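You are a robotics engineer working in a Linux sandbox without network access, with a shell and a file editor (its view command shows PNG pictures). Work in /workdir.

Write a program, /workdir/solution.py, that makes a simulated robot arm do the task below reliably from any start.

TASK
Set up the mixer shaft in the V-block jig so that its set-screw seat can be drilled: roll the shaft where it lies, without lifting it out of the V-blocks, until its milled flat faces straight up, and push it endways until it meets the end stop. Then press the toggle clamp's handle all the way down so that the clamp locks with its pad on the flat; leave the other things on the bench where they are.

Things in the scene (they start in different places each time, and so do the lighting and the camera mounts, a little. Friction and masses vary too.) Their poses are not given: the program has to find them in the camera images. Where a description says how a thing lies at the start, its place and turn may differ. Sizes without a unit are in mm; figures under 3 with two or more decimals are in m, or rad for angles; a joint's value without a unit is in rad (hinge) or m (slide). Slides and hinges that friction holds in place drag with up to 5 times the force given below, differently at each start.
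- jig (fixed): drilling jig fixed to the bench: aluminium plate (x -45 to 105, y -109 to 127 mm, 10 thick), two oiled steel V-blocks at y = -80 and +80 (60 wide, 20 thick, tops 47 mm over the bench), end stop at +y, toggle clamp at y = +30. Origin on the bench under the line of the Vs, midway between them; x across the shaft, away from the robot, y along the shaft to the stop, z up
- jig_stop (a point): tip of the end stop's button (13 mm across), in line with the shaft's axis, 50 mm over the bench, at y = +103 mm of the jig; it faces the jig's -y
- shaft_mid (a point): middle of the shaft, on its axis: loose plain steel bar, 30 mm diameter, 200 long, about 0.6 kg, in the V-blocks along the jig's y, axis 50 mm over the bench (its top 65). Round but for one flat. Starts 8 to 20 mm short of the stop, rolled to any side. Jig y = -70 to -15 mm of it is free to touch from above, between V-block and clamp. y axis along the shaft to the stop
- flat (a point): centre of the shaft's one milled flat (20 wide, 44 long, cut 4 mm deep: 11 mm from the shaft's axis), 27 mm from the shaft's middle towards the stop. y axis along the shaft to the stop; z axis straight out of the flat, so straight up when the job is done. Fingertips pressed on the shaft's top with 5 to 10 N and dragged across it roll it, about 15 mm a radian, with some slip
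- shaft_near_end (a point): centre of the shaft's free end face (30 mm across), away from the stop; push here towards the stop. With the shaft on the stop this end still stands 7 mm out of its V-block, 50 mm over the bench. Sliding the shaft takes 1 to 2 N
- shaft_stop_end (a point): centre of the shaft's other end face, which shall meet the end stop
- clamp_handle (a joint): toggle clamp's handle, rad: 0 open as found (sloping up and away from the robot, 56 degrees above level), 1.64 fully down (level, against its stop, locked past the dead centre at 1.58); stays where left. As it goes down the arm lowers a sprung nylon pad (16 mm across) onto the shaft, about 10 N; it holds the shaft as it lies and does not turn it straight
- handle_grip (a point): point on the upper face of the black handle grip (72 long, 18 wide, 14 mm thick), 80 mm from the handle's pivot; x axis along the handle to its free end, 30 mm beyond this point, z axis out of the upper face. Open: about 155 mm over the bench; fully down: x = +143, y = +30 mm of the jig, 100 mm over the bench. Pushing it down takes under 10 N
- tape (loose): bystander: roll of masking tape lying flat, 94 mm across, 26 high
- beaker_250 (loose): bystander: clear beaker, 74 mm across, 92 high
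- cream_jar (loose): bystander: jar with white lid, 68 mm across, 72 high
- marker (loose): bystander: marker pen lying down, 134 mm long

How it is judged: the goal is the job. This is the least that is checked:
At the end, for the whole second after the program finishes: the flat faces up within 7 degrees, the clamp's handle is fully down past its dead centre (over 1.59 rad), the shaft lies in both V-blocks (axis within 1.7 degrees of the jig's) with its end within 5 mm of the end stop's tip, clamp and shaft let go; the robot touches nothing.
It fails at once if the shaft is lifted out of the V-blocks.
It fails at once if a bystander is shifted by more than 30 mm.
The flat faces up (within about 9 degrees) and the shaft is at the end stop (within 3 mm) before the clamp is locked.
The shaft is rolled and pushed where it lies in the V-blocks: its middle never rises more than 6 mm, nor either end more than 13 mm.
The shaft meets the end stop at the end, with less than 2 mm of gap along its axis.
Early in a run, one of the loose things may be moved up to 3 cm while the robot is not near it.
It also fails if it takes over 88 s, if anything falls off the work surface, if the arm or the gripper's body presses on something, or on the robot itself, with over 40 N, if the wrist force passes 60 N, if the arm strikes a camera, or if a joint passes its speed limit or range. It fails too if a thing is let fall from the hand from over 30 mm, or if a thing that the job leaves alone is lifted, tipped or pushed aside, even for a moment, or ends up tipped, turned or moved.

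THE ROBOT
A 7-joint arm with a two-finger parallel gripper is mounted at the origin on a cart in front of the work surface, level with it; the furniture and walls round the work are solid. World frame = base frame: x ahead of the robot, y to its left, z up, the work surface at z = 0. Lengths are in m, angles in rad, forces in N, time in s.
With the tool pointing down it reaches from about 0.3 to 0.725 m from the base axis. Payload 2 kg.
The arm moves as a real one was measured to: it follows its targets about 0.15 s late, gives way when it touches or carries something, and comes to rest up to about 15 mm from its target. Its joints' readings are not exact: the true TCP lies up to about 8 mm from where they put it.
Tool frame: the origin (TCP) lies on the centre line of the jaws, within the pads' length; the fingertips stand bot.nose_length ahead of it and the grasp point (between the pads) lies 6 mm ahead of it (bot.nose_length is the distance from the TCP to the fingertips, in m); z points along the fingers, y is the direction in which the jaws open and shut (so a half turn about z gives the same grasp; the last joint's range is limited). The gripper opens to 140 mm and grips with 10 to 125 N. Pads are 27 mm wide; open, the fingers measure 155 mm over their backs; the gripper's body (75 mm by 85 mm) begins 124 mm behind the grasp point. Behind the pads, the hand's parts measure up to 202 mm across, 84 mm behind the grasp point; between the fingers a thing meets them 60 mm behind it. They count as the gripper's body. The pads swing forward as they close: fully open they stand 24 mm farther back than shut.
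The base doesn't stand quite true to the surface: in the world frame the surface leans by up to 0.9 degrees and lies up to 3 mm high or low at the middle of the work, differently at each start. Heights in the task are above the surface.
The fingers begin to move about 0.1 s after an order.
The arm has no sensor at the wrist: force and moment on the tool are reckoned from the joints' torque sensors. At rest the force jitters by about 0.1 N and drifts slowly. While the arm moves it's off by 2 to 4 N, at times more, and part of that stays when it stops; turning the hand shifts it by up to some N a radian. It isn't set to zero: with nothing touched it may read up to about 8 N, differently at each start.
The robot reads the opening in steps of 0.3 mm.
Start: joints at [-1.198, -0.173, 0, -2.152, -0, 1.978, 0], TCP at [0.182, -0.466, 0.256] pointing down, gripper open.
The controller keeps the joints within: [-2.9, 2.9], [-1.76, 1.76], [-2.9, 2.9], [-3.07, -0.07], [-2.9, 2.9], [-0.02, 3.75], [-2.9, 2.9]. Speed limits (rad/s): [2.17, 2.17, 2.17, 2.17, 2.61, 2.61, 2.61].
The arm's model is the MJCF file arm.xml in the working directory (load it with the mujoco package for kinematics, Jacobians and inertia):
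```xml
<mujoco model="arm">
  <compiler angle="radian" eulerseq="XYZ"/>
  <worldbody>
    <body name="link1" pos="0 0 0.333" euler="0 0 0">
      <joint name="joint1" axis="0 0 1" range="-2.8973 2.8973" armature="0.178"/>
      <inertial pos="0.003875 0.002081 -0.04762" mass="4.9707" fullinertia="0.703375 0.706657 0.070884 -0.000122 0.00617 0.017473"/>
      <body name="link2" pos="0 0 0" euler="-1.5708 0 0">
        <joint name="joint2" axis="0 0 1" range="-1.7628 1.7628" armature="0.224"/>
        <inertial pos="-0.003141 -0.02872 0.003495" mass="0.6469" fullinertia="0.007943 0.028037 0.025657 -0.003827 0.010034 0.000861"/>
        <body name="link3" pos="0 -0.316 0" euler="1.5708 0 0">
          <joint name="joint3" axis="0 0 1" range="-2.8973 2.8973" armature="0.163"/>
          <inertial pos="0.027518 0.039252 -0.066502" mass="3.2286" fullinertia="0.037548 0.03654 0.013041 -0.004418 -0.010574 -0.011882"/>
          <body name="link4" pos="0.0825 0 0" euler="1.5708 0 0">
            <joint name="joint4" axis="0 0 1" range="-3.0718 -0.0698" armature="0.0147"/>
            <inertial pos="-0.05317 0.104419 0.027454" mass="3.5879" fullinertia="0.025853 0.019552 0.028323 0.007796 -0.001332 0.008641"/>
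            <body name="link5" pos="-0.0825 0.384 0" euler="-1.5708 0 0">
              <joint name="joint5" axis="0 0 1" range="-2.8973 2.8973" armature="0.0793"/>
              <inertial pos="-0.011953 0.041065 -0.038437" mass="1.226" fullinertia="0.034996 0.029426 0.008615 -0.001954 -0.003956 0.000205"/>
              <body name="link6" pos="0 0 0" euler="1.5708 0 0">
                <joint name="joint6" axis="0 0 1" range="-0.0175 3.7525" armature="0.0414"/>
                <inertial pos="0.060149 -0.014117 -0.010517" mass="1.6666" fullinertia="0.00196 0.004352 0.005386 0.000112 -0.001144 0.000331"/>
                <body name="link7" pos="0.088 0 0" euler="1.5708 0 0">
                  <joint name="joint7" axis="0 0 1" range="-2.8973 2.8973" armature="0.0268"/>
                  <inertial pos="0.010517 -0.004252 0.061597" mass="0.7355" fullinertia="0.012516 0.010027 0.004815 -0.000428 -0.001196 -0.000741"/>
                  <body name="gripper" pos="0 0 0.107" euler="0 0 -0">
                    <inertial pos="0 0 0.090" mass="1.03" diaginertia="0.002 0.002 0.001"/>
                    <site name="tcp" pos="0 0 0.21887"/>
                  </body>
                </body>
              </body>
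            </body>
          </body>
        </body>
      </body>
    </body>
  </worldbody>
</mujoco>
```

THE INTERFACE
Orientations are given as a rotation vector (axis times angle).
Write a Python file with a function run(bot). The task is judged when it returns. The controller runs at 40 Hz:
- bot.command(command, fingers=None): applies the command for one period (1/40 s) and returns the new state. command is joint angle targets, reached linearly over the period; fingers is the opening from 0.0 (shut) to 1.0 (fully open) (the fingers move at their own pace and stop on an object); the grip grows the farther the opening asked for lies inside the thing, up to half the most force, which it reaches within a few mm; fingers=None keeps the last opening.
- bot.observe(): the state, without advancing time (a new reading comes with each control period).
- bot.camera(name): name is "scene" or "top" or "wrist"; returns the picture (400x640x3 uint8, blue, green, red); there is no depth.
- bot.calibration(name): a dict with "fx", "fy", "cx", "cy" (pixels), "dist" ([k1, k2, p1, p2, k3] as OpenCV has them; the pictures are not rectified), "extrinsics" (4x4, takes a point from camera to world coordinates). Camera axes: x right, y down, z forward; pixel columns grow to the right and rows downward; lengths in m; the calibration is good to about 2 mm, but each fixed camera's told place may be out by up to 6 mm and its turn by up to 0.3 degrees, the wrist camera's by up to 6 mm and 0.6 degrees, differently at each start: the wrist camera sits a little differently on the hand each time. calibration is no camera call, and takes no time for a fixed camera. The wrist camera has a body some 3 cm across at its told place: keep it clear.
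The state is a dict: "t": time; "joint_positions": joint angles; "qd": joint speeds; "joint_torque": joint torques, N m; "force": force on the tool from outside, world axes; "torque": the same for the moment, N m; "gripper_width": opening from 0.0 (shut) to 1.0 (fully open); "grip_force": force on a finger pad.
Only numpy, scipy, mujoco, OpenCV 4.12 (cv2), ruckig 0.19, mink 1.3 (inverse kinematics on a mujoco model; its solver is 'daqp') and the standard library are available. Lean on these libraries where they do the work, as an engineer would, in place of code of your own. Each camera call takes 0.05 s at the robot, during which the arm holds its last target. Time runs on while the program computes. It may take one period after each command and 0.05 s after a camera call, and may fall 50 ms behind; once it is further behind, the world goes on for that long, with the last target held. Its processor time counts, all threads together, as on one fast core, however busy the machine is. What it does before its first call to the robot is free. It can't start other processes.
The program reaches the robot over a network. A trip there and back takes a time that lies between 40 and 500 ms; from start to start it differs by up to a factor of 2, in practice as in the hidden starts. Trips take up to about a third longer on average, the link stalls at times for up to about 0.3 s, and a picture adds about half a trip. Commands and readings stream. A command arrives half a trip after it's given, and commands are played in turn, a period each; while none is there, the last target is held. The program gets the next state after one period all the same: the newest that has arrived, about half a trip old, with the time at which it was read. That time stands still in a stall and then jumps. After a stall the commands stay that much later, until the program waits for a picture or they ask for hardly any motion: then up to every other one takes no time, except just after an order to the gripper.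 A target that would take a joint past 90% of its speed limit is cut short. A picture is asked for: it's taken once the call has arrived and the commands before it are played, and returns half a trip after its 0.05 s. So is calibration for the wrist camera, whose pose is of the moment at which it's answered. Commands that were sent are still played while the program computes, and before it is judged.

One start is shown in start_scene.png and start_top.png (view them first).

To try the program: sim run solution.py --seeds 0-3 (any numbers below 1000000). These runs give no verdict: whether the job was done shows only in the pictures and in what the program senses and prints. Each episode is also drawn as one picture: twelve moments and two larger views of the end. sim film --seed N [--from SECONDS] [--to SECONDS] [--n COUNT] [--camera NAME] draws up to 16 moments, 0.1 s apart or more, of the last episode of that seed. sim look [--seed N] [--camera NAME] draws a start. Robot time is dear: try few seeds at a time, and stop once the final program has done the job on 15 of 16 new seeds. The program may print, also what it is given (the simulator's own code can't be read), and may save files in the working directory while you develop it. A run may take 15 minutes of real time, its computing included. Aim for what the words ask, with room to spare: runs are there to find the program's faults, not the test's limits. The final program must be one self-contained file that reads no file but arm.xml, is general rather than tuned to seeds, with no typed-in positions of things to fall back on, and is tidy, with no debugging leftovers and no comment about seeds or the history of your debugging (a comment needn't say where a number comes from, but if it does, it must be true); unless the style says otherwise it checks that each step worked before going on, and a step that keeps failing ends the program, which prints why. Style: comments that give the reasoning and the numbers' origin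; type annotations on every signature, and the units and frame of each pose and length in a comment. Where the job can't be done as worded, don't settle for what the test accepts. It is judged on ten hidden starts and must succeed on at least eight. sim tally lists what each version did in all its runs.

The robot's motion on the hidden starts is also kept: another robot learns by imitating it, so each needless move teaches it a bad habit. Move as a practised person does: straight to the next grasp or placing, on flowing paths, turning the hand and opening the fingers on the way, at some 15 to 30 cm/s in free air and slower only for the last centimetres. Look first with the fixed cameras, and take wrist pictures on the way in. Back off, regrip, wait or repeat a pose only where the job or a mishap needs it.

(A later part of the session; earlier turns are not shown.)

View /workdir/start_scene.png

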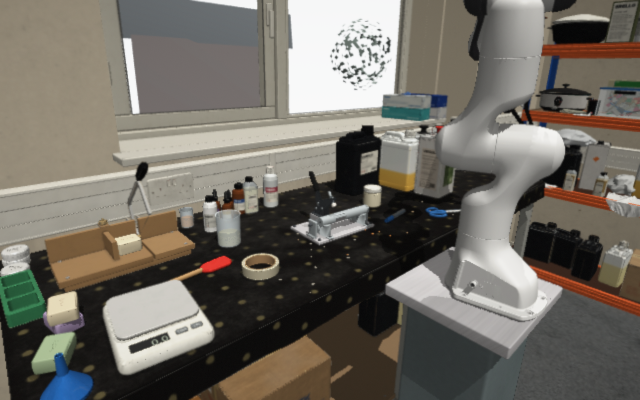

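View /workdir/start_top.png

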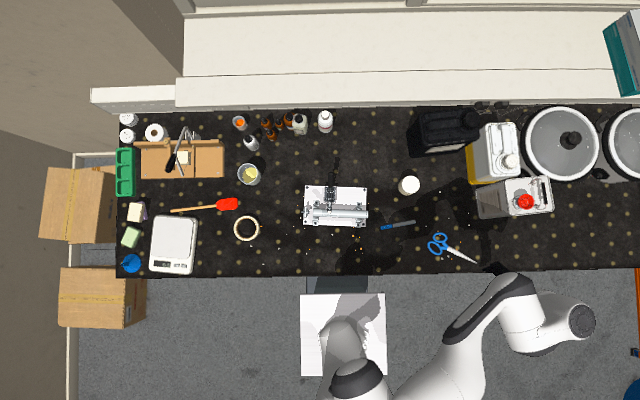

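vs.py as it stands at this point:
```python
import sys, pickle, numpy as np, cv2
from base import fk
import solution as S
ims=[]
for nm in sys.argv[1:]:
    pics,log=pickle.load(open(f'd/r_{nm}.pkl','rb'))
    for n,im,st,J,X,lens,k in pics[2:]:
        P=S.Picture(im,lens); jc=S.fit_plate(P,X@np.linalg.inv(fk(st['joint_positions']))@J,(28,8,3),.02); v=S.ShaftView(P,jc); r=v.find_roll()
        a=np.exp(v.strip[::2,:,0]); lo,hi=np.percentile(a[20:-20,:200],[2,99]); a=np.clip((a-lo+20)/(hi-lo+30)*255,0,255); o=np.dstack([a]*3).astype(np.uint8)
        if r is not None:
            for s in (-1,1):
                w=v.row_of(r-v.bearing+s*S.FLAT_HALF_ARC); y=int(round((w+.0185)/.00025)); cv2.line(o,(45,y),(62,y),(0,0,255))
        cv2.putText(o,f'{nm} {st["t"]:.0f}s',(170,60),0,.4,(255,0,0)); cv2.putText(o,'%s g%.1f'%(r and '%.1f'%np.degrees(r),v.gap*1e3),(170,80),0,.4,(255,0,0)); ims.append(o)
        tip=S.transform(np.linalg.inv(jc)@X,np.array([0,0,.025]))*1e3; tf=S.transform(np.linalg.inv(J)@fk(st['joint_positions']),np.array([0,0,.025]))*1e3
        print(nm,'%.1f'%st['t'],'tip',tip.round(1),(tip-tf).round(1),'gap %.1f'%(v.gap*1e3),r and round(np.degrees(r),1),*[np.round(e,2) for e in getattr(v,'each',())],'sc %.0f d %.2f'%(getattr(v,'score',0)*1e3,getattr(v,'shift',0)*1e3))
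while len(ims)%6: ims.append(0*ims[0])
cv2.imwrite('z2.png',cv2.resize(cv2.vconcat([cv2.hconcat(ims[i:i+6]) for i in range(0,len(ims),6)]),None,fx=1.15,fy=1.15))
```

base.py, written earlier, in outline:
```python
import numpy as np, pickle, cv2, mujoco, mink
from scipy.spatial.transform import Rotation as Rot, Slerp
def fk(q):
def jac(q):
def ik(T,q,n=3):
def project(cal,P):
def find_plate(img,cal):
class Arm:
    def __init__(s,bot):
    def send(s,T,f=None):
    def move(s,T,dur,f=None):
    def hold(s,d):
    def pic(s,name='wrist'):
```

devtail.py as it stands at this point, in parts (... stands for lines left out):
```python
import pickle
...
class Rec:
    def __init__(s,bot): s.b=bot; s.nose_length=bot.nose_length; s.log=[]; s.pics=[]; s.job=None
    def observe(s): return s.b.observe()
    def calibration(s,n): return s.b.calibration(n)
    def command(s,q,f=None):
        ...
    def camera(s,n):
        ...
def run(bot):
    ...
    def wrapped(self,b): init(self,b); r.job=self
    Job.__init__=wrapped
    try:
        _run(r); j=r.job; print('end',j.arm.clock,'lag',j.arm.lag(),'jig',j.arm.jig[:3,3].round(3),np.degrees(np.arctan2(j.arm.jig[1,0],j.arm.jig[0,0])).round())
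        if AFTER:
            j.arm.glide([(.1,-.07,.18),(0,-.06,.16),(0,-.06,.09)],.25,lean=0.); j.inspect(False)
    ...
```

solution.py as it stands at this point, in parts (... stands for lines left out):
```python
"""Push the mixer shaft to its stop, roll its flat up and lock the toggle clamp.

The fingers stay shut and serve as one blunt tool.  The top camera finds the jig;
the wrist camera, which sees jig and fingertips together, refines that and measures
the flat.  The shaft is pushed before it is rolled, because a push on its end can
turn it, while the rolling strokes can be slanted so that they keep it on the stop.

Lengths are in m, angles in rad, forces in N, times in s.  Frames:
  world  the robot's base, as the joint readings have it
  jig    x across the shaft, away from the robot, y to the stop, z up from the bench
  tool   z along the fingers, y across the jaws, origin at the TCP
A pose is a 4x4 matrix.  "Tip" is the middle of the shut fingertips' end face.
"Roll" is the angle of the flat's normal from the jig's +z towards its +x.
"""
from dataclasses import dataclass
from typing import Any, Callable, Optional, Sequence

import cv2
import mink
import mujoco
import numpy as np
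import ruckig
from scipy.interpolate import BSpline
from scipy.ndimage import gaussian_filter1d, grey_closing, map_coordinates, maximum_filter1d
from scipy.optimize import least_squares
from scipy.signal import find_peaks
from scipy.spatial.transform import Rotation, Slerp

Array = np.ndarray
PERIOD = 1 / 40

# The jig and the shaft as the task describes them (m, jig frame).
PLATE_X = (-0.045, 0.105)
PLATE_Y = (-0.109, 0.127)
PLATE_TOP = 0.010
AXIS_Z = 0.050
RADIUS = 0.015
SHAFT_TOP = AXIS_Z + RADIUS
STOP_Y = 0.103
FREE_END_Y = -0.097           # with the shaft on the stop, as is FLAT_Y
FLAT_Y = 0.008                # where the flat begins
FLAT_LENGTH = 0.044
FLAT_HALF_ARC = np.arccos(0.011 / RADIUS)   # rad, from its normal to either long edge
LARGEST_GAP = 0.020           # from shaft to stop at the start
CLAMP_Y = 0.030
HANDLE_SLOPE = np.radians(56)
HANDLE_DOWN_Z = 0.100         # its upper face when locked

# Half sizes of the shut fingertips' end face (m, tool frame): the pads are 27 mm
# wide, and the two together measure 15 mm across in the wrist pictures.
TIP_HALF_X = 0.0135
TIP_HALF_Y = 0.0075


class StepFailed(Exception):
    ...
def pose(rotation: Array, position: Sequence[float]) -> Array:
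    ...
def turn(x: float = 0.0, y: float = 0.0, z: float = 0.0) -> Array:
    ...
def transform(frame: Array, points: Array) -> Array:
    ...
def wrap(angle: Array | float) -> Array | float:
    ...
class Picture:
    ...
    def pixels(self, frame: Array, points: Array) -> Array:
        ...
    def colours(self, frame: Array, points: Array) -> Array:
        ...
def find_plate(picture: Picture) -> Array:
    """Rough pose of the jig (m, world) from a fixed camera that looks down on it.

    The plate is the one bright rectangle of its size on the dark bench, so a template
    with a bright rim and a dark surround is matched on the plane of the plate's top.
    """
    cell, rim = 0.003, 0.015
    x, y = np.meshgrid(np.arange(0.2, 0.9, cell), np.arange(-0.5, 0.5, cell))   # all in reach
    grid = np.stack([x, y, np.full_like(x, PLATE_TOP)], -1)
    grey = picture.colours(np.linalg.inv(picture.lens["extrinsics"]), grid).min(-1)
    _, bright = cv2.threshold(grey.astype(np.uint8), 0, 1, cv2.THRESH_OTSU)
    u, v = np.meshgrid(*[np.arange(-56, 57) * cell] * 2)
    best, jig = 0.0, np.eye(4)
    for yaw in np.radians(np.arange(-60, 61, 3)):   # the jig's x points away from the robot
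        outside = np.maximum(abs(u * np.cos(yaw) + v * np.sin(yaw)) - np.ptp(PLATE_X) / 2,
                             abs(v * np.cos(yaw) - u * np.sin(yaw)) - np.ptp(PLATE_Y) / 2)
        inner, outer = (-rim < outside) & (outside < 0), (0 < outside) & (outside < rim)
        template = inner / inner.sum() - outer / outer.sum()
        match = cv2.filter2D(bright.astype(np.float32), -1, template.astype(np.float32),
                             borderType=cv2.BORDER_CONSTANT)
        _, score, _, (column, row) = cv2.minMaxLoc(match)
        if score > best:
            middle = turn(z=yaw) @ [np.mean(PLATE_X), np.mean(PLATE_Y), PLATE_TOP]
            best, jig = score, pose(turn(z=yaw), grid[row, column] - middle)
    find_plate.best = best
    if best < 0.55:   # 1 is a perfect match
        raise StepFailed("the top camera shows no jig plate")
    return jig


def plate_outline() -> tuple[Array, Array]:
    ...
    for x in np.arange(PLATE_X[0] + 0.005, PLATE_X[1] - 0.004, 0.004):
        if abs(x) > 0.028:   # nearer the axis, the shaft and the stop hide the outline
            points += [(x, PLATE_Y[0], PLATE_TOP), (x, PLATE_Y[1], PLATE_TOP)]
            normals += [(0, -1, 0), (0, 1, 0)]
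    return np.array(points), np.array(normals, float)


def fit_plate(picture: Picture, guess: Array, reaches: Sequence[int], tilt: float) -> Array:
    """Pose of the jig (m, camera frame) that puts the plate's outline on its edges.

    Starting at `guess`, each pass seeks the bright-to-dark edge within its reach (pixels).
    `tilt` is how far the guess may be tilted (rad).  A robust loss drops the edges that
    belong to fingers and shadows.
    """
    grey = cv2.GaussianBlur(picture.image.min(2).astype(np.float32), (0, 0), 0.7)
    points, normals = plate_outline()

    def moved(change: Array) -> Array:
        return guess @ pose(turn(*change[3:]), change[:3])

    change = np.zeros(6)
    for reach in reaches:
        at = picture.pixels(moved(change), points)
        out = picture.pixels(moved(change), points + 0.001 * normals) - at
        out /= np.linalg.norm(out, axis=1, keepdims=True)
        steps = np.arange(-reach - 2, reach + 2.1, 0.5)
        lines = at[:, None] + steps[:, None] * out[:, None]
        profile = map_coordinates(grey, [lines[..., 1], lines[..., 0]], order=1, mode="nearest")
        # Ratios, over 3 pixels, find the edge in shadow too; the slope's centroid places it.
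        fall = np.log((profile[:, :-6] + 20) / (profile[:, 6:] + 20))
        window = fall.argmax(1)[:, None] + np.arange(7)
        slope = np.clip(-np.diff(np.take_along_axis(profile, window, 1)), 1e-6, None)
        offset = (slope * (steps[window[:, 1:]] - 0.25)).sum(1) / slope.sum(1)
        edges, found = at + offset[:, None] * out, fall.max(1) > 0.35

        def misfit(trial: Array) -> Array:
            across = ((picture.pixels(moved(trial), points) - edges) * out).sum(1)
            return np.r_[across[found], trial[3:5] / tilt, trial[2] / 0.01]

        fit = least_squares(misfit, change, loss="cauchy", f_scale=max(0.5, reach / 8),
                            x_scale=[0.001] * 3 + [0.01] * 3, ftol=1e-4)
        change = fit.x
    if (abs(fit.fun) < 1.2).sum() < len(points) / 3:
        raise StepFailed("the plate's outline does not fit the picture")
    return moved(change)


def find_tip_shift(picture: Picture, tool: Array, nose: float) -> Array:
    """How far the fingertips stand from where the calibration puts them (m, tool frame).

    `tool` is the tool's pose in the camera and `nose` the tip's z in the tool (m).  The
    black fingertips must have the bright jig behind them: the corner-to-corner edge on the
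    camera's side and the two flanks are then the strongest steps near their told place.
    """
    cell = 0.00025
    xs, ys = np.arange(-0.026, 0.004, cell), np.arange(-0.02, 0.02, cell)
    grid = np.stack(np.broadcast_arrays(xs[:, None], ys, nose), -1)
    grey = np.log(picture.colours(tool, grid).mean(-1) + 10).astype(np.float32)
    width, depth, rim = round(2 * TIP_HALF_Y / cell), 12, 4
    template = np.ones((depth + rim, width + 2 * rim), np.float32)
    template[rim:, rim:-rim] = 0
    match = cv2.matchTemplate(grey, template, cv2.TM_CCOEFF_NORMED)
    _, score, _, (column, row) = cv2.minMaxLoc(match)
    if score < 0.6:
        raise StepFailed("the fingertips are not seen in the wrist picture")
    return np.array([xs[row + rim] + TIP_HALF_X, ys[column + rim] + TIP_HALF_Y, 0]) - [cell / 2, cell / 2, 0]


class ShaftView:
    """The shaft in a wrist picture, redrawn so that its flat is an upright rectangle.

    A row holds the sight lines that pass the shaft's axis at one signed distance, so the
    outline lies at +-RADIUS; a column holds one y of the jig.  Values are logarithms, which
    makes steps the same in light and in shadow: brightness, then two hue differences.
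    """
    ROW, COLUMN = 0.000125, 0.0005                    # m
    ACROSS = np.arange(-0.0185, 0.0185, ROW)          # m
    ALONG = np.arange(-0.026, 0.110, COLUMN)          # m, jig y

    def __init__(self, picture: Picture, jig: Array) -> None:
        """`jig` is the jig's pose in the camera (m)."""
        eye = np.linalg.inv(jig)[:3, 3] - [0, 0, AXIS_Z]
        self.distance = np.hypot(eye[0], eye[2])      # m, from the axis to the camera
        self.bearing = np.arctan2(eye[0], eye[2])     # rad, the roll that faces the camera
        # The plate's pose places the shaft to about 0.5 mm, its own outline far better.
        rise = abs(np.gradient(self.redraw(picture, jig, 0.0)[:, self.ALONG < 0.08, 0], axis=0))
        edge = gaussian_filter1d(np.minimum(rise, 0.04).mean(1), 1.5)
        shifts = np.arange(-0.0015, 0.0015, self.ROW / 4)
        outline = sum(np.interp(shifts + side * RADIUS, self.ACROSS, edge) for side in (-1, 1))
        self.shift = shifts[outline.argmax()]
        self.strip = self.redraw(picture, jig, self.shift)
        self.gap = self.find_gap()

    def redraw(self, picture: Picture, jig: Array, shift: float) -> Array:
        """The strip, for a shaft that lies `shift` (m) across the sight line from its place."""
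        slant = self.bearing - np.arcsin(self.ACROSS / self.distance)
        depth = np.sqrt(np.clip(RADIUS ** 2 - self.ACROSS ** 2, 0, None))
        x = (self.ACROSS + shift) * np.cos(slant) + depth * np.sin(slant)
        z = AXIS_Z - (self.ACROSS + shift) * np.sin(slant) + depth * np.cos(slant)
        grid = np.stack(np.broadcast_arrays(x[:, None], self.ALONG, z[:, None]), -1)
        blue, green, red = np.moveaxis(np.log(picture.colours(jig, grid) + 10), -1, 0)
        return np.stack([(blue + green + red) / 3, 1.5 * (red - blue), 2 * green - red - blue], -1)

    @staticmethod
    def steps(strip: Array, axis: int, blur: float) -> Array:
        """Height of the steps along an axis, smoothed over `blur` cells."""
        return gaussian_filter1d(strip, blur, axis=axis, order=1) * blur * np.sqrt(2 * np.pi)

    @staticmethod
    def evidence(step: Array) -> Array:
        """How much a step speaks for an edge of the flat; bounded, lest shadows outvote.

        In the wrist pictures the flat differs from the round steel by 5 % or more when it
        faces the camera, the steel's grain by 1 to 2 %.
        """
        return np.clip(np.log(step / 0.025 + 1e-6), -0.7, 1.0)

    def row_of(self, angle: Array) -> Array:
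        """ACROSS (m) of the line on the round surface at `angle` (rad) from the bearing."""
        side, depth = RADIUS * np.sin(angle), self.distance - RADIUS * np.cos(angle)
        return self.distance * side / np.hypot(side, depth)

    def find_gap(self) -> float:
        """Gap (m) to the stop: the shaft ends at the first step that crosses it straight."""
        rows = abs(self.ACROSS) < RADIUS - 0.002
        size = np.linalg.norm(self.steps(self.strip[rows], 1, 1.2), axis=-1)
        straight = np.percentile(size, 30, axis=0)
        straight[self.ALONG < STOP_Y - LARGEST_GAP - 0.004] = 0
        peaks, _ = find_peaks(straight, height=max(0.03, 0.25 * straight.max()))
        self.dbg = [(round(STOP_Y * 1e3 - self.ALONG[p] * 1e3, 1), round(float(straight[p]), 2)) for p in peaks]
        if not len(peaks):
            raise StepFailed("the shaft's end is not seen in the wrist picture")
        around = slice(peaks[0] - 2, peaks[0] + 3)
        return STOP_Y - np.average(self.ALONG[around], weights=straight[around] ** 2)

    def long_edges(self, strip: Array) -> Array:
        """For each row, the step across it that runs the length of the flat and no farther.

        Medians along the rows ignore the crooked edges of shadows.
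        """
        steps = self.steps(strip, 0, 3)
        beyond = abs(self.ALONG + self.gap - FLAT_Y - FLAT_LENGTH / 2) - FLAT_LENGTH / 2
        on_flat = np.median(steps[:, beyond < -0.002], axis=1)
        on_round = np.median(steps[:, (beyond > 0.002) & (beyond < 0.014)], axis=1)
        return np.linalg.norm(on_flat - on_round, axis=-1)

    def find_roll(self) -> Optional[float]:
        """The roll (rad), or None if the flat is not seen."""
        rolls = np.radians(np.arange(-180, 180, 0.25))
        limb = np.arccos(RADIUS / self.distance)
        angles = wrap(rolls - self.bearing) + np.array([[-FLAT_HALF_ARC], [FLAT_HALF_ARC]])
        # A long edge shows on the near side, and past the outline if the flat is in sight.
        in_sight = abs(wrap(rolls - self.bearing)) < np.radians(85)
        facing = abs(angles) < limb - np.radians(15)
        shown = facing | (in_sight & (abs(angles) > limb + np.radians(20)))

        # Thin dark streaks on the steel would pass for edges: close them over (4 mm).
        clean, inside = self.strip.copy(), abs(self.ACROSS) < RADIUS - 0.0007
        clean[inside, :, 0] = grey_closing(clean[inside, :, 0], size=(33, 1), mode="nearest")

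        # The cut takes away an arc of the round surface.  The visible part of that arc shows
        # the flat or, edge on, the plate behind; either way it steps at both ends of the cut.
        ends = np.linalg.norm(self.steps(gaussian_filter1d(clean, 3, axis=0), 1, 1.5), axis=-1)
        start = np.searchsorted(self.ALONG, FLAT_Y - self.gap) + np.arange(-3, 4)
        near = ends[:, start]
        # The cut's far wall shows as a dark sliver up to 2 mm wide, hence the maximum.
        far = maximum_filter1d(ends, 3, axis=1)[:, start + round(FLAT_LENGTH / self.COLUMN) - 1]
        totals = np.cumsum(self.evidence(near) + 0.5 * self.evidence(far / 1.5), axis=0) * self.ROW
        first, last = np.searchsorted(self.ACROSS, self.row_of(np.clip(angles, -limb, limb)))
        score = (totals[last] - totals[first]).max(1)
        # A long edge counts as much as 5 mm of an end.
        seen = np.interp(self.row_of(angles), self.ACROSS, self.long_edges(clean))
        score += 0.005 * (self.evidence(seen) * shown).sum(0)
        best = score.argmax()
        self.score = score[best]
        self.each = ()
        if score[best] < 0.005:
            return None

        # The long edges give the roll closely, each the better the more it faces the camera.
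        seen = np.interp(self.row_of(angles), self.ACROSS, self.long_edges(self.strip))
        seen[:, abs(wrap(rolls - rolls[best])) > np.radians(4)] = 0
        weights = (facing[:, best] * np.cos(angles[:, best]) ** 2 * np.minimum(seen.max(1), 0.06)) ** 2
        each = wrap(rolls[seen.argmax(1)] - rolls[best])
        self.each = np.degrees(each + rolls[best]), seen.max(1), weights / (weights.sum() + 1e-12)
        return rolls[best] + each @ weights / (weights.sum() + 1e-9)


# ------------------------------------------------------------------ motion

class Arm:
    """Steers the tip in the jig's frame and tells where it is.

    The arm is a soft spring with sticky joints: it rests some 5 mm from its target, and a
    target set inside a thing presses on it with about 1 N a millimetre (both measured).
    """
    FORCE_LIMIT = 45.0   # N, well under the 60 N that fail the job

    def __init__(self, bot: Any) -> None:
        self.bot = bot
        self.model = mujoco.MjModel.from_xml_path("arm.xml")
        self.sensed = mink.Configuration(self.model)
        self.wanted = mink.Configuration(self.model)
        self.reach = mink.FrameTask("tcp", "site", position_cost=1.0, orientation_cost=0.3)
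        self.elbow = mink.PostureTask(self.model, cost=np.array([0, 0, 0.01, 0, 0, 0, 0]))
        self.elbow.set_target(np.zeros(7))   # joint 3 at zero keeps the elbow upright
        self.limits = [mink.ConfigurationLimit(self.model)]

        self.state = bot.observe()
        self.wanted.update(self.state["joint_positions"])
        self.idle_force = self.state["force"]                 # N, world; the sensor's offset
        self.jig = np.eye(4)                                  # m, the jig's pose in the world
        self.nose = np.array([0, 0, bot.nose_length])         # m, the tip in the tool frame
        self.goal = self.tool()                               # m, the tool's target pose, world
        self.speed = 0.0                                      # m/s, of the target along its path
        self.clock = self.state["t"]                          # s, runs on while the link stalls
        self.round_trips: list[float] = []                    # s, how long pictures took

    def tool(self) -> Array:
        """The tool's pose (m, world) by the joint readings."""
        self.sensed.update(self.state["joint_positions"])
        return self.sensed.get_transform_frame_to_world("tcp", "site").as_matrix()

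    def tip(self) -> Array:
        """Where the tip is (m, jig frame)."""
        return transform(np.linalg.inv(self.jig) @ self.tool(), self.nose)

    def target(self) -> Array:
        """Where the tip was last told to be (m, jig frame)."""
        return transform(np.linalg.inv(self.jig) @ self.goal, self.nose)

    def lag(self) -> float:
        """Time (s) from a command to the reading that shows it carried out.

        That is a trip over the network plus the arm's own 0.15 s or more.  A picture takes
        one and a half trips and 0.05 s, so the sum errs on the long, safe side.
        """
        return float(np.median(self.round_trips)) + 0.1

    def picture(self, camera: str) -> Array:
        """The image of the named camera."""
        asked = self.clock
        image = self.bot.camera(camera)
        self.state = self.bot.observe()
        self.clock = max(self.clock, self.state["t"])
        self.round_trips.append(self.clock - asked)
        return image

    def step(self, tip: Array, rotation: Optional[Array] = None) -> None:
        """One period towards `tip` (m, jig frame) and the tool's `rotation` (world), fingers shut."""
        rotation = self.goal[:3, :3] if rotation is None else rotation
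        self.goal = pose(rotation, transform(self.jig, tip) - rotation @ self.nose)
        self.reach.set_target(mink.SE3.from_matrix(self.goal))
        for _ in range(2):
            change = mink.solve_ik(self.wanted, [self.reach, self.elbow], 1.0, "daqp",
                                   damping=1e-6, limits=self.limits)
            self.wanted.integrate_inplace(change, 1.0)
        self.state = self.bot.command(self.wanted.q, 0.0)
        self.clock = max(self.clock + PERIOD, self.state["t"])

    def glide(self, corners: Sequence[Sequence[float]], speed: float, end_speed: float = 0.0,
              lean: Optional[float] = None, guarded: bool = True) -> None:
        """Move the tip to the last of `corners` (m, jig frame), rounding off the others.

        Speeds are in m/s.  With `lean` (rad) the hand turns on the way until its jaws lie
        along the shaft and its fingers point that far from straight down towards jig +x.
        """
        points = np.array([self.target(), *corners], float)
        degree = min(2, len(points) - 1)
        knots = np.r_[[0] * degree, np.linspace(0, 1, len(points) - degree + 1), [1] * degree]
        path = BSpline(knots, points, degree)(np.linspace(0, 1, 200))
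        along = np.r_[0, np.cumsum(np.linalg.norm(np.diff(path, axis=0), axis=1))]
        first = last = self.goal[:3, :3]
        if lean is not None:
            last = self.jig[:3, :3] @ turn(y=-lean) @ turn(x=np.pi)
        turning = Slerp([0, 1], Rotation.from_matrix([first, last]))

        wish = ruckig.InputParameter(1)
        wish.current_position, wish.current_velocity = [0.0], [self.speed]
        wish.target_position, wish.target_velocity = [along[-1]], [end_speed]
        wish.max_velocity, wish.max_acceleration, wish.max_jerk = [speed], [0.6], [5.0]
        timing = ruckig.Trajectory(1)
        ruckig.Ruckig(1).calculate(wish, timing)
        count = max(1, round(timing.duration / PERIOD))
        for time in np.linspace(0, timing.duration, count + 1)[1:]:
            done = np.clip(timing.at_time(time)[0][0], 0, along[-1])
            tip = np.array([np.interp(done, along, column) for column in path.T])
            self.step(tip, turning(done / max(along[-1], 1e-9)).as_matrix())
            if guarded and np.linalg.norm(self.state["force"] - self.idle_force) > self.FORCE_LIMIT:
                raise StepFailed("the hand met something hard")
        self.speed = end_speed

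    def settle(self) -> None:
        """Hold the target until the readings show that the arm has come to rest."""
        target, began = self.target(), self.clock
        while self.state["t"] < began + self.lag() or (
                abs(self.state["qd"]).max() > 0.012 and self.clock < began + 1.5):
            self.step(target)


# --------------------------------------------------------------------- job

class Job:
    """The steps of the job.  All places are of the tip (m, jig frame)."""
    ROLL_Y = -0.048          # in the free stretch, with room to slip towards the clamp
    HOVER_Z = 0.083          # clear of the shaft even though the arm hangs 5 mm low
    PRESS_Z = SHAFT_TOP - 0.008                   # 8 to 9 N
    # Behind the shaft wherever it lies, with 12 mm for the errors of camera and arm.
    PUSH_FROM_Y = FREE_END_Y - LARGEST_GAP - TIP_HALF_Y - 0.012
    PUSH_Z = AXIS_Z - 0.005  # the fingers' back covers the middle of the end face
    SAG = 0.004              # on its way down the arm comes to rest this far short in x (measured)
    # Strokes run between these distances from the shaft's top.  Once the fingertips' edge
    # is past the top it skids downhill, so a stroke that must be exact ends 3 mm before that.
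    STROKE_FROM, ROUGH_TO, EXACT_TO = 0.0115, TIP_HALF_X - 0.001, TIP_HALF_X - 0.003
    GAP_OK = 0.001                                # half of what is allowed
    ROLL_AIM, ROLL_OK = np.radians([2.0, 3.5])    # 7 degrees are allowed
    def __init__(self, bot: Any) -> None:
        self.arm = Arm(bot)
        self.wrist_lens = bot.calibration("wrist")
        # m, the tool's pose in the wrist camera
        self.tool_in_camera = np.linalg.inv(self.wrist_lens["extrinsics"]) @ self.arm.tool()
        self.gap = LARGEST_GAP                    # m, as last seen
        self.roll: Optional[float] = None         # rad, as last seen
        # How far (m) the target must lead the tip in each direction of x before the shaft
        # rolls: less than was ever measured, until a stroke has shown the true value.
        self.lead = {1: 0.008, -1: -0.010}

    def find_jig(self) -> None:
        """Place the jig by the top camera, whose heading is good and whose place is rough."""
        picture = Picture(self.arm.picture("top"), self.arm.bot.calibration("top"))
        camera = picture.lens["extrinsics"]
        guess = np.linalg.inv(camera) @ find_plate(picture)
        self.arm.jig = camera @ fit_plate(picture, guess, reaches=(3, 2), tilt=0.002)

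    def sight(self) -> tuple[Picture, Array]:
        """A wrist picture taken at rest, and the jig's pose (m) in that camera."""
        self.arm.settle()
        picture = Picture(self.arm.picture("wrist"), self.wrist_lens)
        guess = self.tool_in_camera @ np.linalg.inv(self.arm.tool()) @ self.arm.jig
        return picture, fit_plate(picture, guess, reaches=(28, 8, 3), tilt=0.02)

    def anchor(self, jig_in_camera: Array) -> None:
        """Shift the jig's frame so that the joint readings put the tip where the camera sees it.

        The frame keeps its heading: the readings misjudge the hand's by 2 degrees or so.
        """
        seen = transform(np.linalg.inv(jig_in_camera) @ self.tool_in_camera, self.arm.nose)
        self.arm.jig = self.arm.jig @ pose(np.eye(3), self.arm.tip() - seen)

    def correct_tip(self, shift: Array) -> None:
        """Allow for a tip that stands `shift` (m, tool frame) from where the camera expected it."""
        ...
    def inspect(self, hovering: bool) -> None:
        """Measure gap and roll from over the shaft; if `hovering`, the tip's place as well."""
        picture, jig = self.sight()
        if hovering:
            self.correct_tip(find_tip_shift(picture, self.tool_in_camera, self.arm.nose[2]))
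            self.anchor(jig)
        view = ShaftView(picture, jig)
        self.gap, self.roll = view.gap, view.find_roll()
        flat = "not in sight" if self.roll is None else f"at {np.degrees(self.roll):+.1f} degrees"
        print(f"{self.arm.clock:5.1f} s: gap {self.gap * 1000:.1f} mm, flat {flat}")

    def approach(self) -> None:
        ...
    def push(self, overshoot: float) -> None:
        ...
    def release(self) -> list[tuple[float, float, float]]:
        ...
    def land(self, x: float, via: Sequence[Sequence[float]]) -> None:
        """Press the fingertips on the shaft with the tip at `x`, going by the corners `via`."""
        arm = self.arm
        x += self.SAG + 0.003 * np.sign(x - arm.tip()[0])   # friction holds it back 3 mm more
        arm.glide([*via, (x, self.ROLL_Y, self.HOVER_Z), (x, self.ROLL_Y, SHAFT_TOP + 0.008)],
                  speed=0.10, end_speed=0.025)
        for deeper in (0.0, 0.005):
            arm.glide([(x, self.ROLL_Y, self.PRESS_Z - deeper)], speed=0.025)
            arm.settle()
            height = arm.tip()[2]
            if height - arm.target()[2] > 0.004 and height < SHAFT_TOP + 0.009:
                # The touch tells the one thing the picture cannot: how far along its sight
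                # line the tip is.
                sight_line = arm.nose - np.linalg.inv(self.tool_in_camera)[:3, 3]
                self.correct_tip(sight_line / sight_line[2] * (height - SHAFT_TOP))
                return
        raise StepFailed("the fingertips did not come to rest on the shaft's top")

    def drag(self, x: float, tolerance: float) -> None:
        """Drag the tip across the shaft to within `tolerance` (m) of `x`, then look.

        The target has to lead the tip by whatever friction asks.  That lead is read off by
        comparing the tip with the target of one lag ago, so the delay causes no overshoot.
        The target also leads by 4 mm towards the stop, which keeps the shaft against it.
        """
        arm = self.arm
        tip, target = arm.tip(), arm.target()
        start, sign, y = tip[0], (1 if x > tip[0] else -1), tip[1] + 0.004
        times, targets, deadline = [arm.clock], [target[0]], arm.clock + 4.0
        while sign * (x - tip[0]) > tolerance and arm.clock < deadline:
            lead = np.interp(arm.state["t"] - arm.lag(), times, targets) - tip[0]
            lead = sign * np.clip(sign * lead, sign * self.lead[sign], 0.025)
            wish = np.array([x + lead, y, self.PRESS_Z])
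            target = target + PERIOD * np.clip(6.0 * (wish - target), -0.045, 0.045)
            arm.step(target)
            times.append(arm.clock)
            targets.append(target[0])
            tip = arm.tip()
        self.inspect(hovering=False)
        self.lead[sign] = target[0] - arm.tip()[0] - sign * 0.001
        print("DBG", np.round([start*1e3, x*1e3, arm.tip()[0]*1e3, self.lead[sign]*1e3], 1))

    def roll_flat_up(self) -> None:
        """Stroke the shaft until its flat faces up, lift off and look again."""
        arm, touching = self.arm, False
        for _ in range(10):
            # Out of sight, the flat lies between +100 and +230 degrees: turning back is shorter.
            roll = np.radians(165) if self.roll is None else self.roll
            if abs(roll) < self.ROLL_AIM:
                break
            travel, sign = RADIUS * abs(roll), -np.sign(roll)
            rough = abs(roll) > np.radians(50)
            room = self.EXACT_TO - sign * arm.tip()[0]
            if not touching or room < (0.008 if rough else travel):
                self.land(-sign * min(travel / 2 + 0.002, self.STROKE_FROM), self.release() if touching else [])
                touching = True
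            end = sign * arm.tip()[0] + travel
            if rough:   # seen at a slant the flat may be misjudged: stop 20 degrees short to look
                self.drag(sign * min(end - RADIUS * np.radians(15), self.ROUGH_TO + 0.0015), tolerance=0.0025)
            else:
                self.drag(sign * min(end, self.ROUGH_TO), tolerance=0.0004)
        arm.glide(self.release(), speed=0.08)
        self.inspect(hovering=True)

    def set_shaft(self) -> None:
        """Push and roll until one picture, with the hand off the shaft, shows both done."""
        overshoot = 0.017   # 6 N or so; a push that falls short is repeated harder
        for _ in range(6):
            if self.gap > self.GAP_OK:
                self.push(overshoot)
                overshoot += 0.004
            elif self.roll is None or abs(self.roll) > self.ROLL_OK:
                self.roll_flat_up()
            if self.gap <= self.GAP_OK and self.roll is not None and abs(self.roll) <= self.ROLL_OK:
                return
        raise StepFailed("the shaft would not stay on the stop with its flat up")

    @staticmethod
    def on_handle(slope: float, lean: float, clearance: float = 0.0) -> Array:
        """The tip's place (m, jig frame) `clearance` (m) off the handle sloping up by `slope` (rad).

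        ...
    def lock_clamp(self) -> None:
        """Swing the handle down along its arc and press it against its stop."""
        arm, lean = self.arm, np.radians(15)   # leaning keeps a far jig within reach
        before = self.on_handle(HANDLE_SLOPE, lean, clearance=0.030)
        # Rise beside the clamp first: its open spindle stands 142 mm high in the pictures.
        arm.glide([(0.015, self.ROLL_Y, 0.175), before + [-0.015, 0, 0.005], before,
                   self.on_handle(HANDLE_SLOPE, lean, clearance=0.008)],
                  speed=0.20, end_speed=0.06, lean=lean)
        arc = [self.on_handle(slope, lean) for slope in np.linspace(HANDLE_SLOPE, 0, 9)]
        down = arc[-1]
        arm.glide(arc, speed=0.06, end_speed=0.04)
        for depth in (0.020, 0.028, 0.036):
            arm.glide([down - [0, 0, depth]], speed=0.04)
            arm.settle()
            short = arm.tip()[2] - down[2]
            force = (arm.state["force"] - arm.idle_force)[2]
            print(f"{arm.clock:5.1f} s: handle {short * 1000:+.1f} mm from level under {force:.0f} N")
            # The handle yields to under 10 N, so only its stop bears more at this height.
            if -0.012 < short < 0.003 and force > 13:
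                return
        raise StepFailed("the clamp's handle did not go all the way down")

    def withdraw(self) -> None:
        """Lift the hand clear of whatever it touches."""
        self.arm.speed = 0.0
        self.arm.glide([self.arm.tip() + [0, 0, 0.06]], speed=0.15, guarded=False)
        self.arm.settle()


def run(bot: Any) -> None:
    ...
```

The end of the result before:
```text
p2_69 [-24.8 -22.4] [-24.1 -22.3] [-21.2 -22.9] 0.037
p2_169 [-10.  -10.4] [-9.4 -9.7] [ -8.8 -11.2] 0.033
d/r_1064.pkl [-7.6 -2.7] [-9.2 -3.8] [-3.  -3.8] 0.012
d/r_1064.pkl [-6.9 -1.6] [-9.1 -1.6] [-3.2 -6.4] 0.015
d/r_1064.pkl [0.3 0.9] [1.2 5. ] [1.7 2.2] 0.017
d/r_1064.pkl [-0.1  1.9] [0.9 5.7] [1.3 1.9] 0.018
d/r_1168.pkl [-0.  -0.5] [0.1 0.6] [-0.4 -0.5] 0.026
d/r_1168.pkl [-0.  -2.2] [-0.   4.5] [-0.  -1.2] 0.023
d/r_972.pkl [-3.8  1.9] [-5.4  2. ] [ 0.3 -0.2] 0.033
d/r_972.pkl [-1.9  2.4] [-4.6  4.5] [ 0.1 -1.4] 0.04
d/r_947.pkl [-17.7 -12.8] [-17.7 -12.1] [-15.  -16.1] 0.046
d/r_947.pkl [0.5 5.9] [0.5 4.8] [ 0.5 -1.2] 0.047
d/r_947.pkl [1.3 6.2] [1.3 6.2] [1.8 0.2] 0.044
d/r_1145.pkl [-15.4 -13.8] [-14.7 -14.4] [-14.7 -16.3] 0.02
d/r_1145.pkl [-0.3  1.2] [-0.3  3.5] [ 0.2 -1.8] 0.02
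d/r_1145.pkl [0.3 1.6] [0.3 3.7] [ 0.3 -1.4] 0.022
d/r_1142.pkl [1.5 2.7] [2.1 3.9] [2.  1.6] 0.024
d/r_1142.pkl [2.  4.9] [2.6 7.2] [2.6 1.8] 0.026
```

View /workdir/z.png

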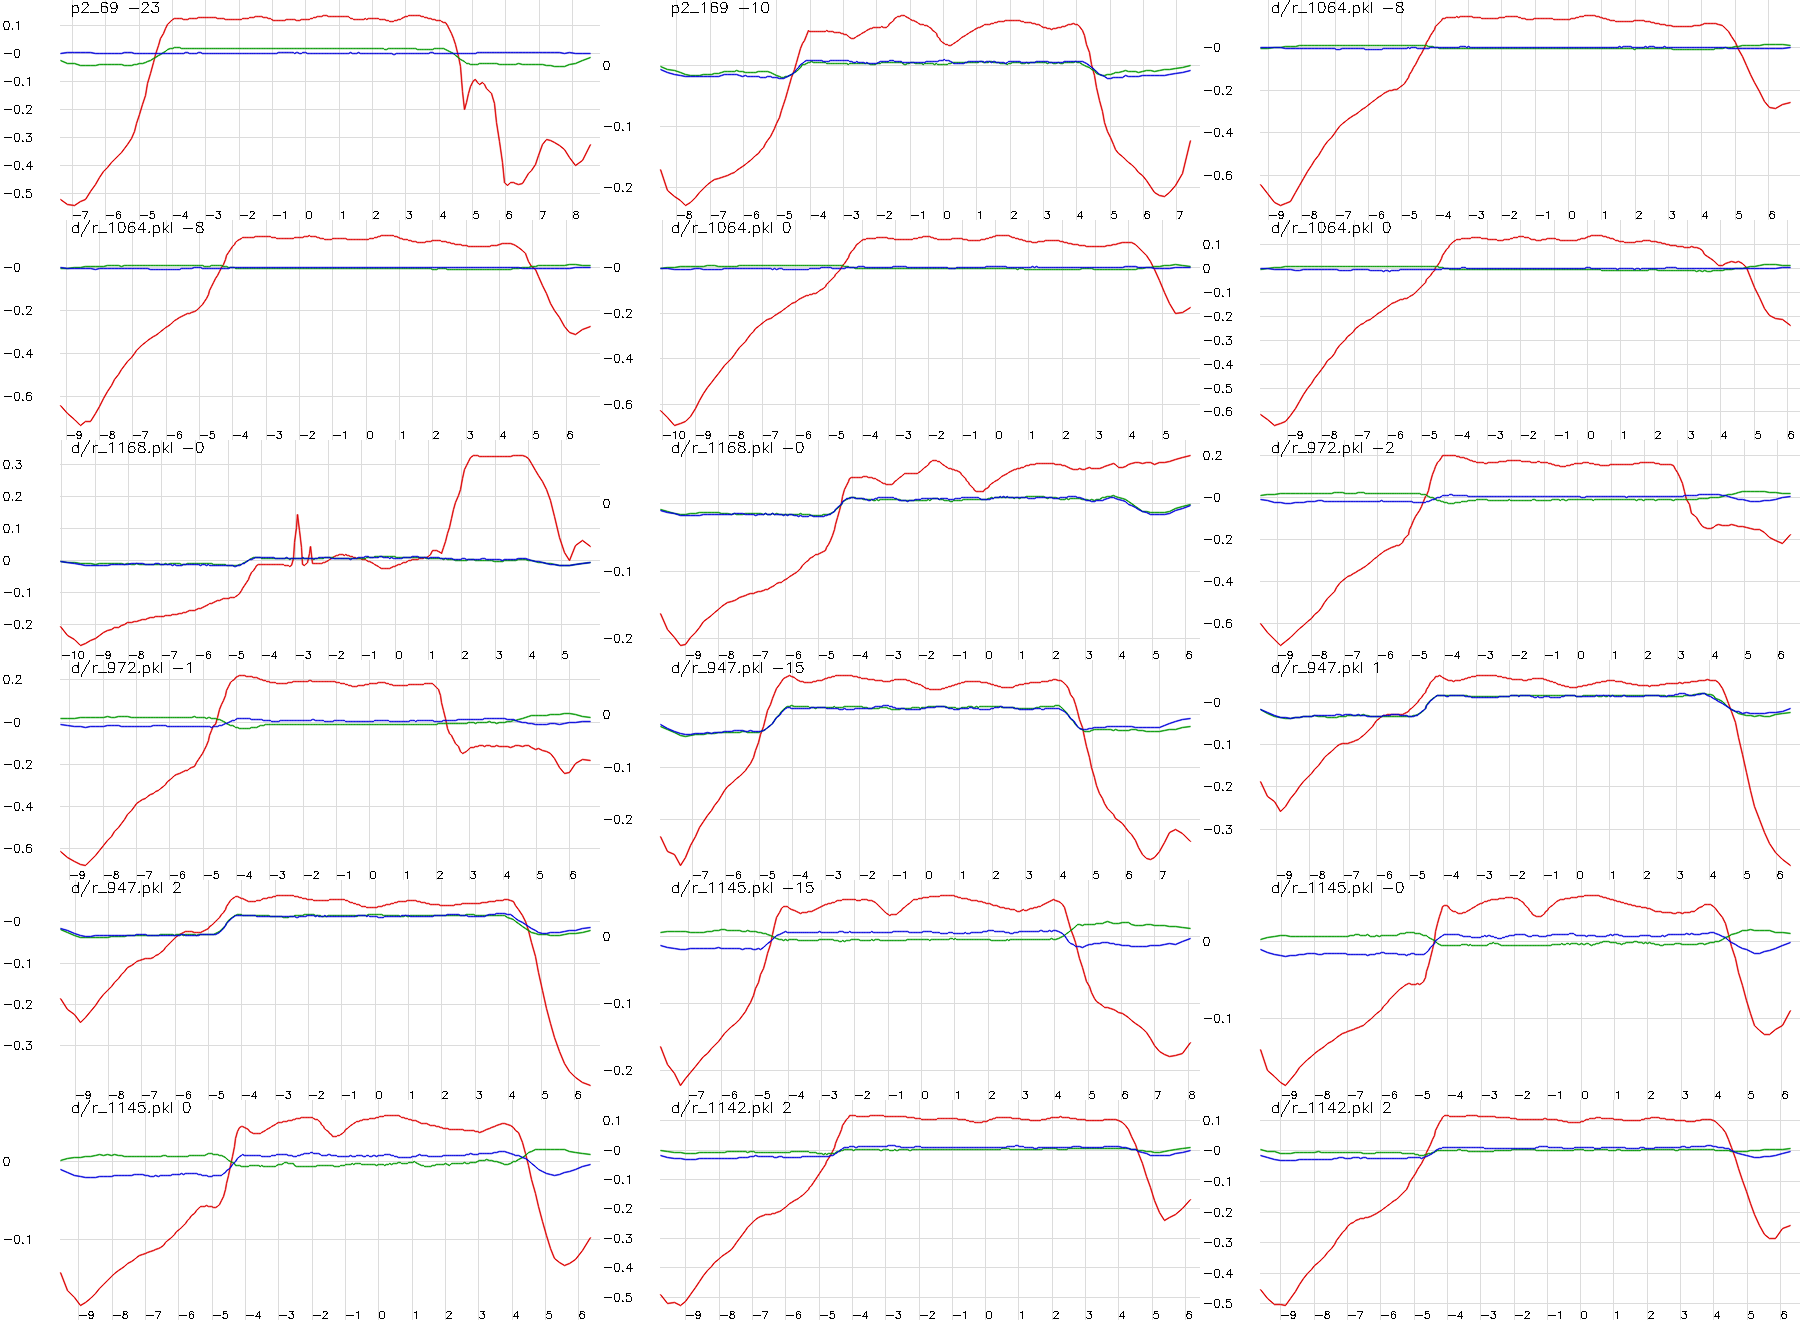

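```bash
cd /workdir; python - <<'E'
def rep(a,b):
    global s
    assert s.count(a)==1,a
    s=s.replace(a,b)
def between(a,b,new):
    global s
    i=s.index(a); j=s.index(b,i) if b else len(s); s=s[:i]+new+s[j:]
s=open('part1.py').read()
rep("    find_plate.best = best\n","")
between("        self.dbg =","        if not len(peaks)","")
rep("        self.shift = shifts[outline.argmax()]\n        self.strip = self.redraw(picture, jig, self.shift)\n        self.gap = self.find_gap()\n",
    "        self.strip = self.redraw(picture, jig, shifts[outline.argmax()])\n        self.gap = self.find_gap()                    # m, from the shaft's end to the stop\n")
between("        best = score.argmax()",None,'''        best = score.argmax()
        # Past +90 degrees there is only a sliver of a notch, among the clamp's shadows.
        if score[best] < 0.005 or rolls[best] > np.pi / 2:
            return None

        # The long edges give the roll closely, each the better the more it faces the camera.
        # Sheen spreads the step in brightness some degrees onto the round steel, whereas the
        # hue changes right at the edge, so here brightness counts for a tenth.
        seen = np.interp(self.row_of(angles), self.ACROSS, self.long_edges(self.strip * [0.1, 1, 1]))
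        seen[:, abs(wrap(rolls - rolls[best])) > np.radians(6)] = 0
        weights = (facing[:, best] * np.cos(angles[:, best]) * np.minimum(seen.max(1), 0.012)) ** 2
        each = wrap(rolls[seen.argmax(1)] - rolls[best])
        self.each = np.degrees(each + rolls[best]), seen.max(1) * 10; self.score = score[best]  # DBG
        return rolls[best] + each @ weights / (weights.sum() + 1e-12)
''')
rep("from typing import Any, Callable, Optional","from typing import Any, Optional")
rep("HANDLE_DOWN_Z = 0.100         # its upper face when locked\n","")
rep("HANDLE_SLOPE = np.radians(56)\n","HANDLE_SLOPE = np.radians(56)               # rad, when open\n")
rep("FREE_END_Y = -0.097           # with the shaft on the stop, as is FLAT_Y\nFLAT_Y = 0.008                # where the flat begins\n",
    "FREE_END_Y = -0.097                         # with the shaft on the stop\nFLAT_Y = 0.008                              # where the flat then begins\n")
rep("LARGEST_GAP = 0.020           #","LARGEST_GAP = 0.020                         #")
rep("PERIOD = 1 / 40\n","PERIOD = 1 / 40   # s, of the controller\n")
rep("while the rolling strokes can be slanted so that they keep it on the stop.","while the rolling strokes can lean towards the stop and keep it there.")
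rep('''    return np.array([xs[row + rim] + TIP_HALF_X, ys[column + rim] + TIP_HALF_Y, 0]) - [cell / 2, cell / 2, 0]
''','''    corner = np.array([xs[row + rim], ys[column + rim]]) - cell / 2
    return np.r_[corner + [TIP_HALF_X, TIP_HALF_Y], 0]
''')
rep('''the corner-to-corner edge on the
    camera's side and the two flanks are then the strongest steps near their told place.''','''a dark block of their width,
    bright on the camera's side and on both flanks, is matched near their told place.''')
open('part1.py','w').write(s)

s=open('part2.py').read()
rep("SHAFT_TOP - 0.008                   # 8 to 9 N","SHAFT_TOP - 0.0085                  # 7 to 10 N, less at long reach")
rep("SAG = 0.004 ","SAG = 0.005 ")
rep("np.radians([2.0, 3.5])    # 7 degrees are allowed","np.radians([2.0, 3.0])    # 7 degrees are allowed\n    LAST_STROKE = 72.0                            # s, leaves time to clamp within the 88 s")
rep("        arm = self.arm\n        x += self.SAG + 0.003 * np.sign(x - arm.tip()[0])   # friction holds it back 3 mm more\n","        arm, x = self.arm, x + self.SAG\n")
rep('''        print("DBG", np.round([start*1e3, x*1e3, arm.tip()[0]*1e3, self.lead[sign]*1e3], 1))\n''','''        print("DBG", np.round([start*1e3, x*1e3, arm.tip()[0]*1e3, self.lead[sign]*1e3], 1))  # DBG\n''')
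rep("        start, sign, y = tip[0], (1 if x > tip[0] else -1), tip[1] + 0.004\n","""        start = tip[0]  # DBG
        sign, y = (1 if x > tip[0] else -1), tip[1] + 0.004
        # Four strokes do for any start; if more are needed the fingers may be slipping.
        z = self.PRESS_Z - 0.0015 * np.clip(self.strokes - 3, 0, 3)
        self.strokes += 1
""")
rep("np.array([x + lead, y, self.PRESS_Z])","np.array([x + lead, y, z])")
rep("        # How far (m) the target must lead","        self.strokes = 0\n        # How far (m) the target must lead")
rep("less than was ever measured, until","about the least measured, until")
between("    def roll_flat_up(","    def set_shaft",'''    def roll_flat_up(self) -> None:
        """Stroke the shaft until its flat faces up, lift off and look again."""
        arm, touching = self.arm, False
        while self.roll is None or abs(self.roll) > self.ROLL_AIM:
            if arm.clock > self.LAST_STROKE or self.strokes >= 14:
                if self.roll is not None and abs(self.roll) <= self.ROLL_OK:
                    break
                raise StepFailed("the strokes do not bring the flat to the top")
            # Out of sight, the flat lies between +90 and +230 degrees: turning back is mostly shorter.
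            roll = np.radians(160) if self.roll is None else self.roll
            travel, sign = RADIUS * abs(roll), -np.sign(roll)
            rough = abs(roll) > np.radians(50)
            room = self.EXACT_TO - sign * arm.tip()[0]
            if not touching or room < (0.008 if rough else travel):
                start = -sign * min(travel / 2 + 0.002, self.STROKE_FROM)
                self.land(start, via=self.release() if touching else [])
                touching = True
            end = sign * arm.tip()[0] + travel
            if rough:   # seen at a slant the flat may be misjudged: stop 15 degrees short to look
                end = min(end - RADIUS * np.radians(15), TIP_HALF_X)
            self.drag(sign * end, tolerance=0.0025 if rough else 0.0004)
        arm.glide(self.release(), speed=0.08)
        self.inspect(hovering=True)

''')
between("    # Strokes run between","    GAP_OK",'''    # Strokes run between these distances from the shaft's top.  Once the fingertips' edge
    # is past the top it skids downhill, so a stroke that must be exact ends 3 mm before that.
    STROKE_FROM, EXACT_TO = TIP_HALF_X - 0.002, TIP_HALF_X - 0.003
''')
between("    def set_shaft","    @staticmethod",'''    def set_shaft(self) -> None:
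        """Push and roll until one picture, with the hand off the shaft, shows both done."""
        overshoots = [0.017, 0.021, 0.025]   # m; 6 N or so, and harder if a push falls short
        while self.gap > self.GAP_OK or self.roll is None or abs(self.roll) > self.ROLL_OK:
            if self.gap <= self.GAP_OK:
                self.roll_flat_up()
            elif overshoots:
                self.push(overshoots.pop(0))
            else:
                raise StepFailed("three pushes have not left the shaft on the stop")

''')
between("    def sight(","    def anchor",'''    def sight(self) -> tuple[Picture, Array]:
        """A wrist picture taken at rest, and the jig's pose (m) in that camera."""
        self.arm.settle()
        for reach in (28, 50):   # pixels; a second picture is searched more widely
            picture = Picture(self.arm.picture("wrist"), self.wrist_lens)
            guess = self.tool_in_camera @ np.linalg.inv(self.arm.tool()) @ self.arm.jig
            jig = fit_plate(picture, guess, reaches=(reach, 8, 3), tilt=0.02)
            if jig is not None:
                return picture, jig
        raise StepFailed("the plate's outline does not fit the wrist pictures")

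''')
rep("        self.arm.jig = camera @ fit_plate(picture, guess, reaches=(3, 2), tilt=0.002)\n",'''        jig = fit_plate(picture, guess, reaches=(3, 2), tilt=0.002)
        if jig is None:
            raise StepFailed("the plate's outline does not fit the top camera's picture")
        self.arm.jig = camera @ jig
''')
rep("            self.anchor(jig)\n        view","            self.anchor(jig)\n            self.arm.idle_force = self.arm.state[\"force\"]\n        view")
rep("(0.020, 0.028, 0.036)","(0.022, 0.030, 0.038)")
rep('''        self.arm.speed = 0.0
        self.arm.glide([self.arm.tip() + [0, 0, 0.06]], speed=0.15, guarded=False)
''','''        self.arm.speed = 0.0
        self.arm.glide([self.arm.tip() + [0, 0, 0.05]], speed=0.15, guarded=False)
''')
open('part2.py','w').write(s)
s=open('part1.py').read()
rep('''tilt: float) -> Array:
    """Pose of the jig (m, camera frame) that puts the plate's outline on its edges.''','''tilt: float) -> Optional[Array]:
    """Pose of the jig (m, camera frame) that puts the plate's outline on its edges, if any does.''')
rep('''    if (abs(fit.fun) < 1.2).sum() < len(points) / 3:
        raise StepFailed("the plate's outline does not fit the picture")
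    return moved(change)''','''    return moved(change) if (abs(fit.fun) < 1.2).sum() > len(points) / 3 else None''')
open('part1.py','w').write(s)
s=open('devtail.py').read()
rep("j.inspect(False)","""p,jc=j.sight(); v=ShaftView(p,jc); m=(v.ALONG>.020)&(v.ALONG<.052); v.strip[:,m]=v.strip[:,np.resize(np.flatnonzero((v.ALONG>.0105)&(v.ALONG<.018)),m.sum())]; print('AFTER gap %.1f roll %.1f'%(v.gap*1e3,np.degrees(v.find_roll() or 9)))""")
open('devtail.py','w').write(s)
E
cat part1.py part2.py > solution.py; cat solution.py devtail.py > dev.py; python vs.py 972 1142 1145 947 1064 1168 | cut -c1-10,45-
python - <<'E'
import pickle,glob,numpy as np, solution as S
from base import fk
o=S.least_squares; L=[]
def ls(*a,**k):
    r=o(*a,**k); L.append((abs(r.fun)<1.2).sum()); return r
S.least_squares=ls
for f in glob.glob('d/r_*.pkl'):
    pics,log=pickle.load(open(f,'rb')); c=[]
    for n,im,st,J,X,lens,k in pics[1:]:
        S.fit_plate(S.Picture(im,lens),X@np.linalg.inv(fk(st['joint_positions']))@J,(28,8,3),.02); c.append(int(L[-1]))
    print(c,len(S.plate_outline()[0])/3)
E
```

```text
972 8.1 ti2.4] gap -0.1 None sc 0 d 0.00
972 11.8 t 0.1] gap 0.1 None sc 0 d 0.00
972 15.7 t 0.1] gap 0.1 51.2 [51.25 52.  ] [0.29 0.19] sc 13 d 0.00
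972 19.3 t 0.2] gap 0.0 20.0 [20. 25.] [0.31 0.21] sc 30 d 0.00
972 21.2 t 0.3] gap 0.0 -0.2 [-0.25 -0.25] [0.34 0.27] sc 36 d 0.00
972 22.6 t-0.2] gap -0.1 -0.5 [-0.25 -1.25] [0.41 0.24] sc 35 d 0.00
972 30.1 t-0. ] gap 0.1 11.2 [11.5   6.75] [0.16 0.08] sc 35 d 0.00
1142 8.8 t-0.6] gap -0.5 None sc 0 d 0.00
1142 12.8  -0.2] gap -0.0 32.3 [32.25 39.25] [0.32 0.13] sc 21 d 0.00
1142 17.4  -0. ] gap -0.2 2.1 [2.  2.5] [0.26 0.25] sc 38 d 0.00
1142 18.8  -0.6] gap -0.2 2.6 [2.5  2.75] [0.27 0.22] sc 35 d 0.00
1142 26.3  -0. ] gap -0.1 5.1 [ 4. 12.] [0.18 0.15] sc 36 d 0.00
1145 8.2 t-0. ] gap -0.0 -127.5 [-126.5 -127.5] [0.05 0.22] sc 6 d 0.00
1145 11.5   0.2] gap 0.0 -15.5 [-14.75 -16.25] [0.19 0.2 ] sc 41 d 0.00
1145 15.5  -0.2] gap 0.4 -0.2 [ 0.25 -1.75] [0.21 0.19] sc 33 d 0.00
1145 16.8   0.1] gap 0.1 -0.1 [ 0.25 -1.25] [0.23 0.18] sc 33 d 0.00
1145 24.3  -0.3] gap 0.1 -0.9 [-0.5  -2.25] [0.2  0.12] sc 31 d 0.00
947 8.3 ti0.4] gap -0.0 -68.5 [-66.25 -68.5 ] [0.47 0.51] sc 19 d 0.00
947 11.5 t 0.2] gap -0.0 -15.5 [-15. -16.] [0.46 0.41] sc 42 d 0.00
947 12.9 t 0.1] gap -0.0 0.0 [ 0.5  -1.25] [0.47 0.42] sc 37 d 0.00
947 14.3 t-0.6] gap 0.1 1.3 [1.75 0.25] [0.45 0.39] sc 36 d 0.00
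947 21.8 t6] gap -0.0 1.7 [1.25 3.25] [0.46 0.21] sc 32 d 0.00
1064 8.3 t-1.7] gap -0.4 74.5 [74.5  67.75] [0.3  0.31] sc 13 d 0.00
1064 13.2   0.3] gap -0.3 25.0 [25.   24.25] [0.11 0.14] sc 24 d 0.00
1064 15.2   0.1] gap -0.2 3.6 [3.75 2.25] [0.14 0.17] sc 31 d 0.00
1064 16.4   0.3] gap -0.3 -6.0 [-6. -6.] [0.12 0.16] sc 32 d 0.00
1064 21.1  -0.3] gap -0.1 -5.5 [-5.5 -5.5] [0.12 0.17] sc 33 d 0.00
1064 22.4  -0.1] gap -0.1 12.5 [12.5  8. ] [0.11 0.13] sc 23 d 0.00
1064 25.4   0.2] gap -0.2 1.6 [1.75 1.  ] [0.13 0.21] sc 33 d 0.00
1064 26.8   0. ] gap -0.4 1.3 [1.25 1.75] [0.12 0.22] sc 32 d 0.00
1064 34.5  -0. ] gap -0.2 0.5 [ 1. -1.] [0.15 0.15] sc 32 d 0.00
1168 8.9 t-0.6] gap -0.2 None sc 0 d 0.00
1168 14.1  -0.3] gap 0.1 79.0 [79.   77.75] [0.3  0.04] sc 7 d 0.00
1168 19.5  -0.1] gap -0.1 22.5 [22.5 17.5] [0.34 0.28] sc 24 d 0.00
1168 21.2  -0.3] gap 0.1 -0.5 [-0.5 -0.5] [0.27 0.2 ] sc 38 d 0.00
1168 22.7  -0.5] gap 0.0 -0.3 [-0.   -1.25] [0.23 0.19] sc 32 d 0.00
1168 30.6  -0. ] gap -0.1 0.0 [0. 0.] [0.29 0.1 ] sc 32 d 0.00
[95, 86, 79, 80, 79, 79, 80, 80, 80, 85] 45.333333333333336
[93, 83, 80, 79, 79, 79, 85] 45.333333333333336
[89, 83, 79, 79, 80, 81, 84, 84] 45.333333333333336
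[91, 83, 81, 84, 84, 82] 45.333333333333336
[90, 82, 82, 77, 81, 83] 45.333333333333336
[95, 84, 76, 81, 84, 86] 45.333333333333336
```

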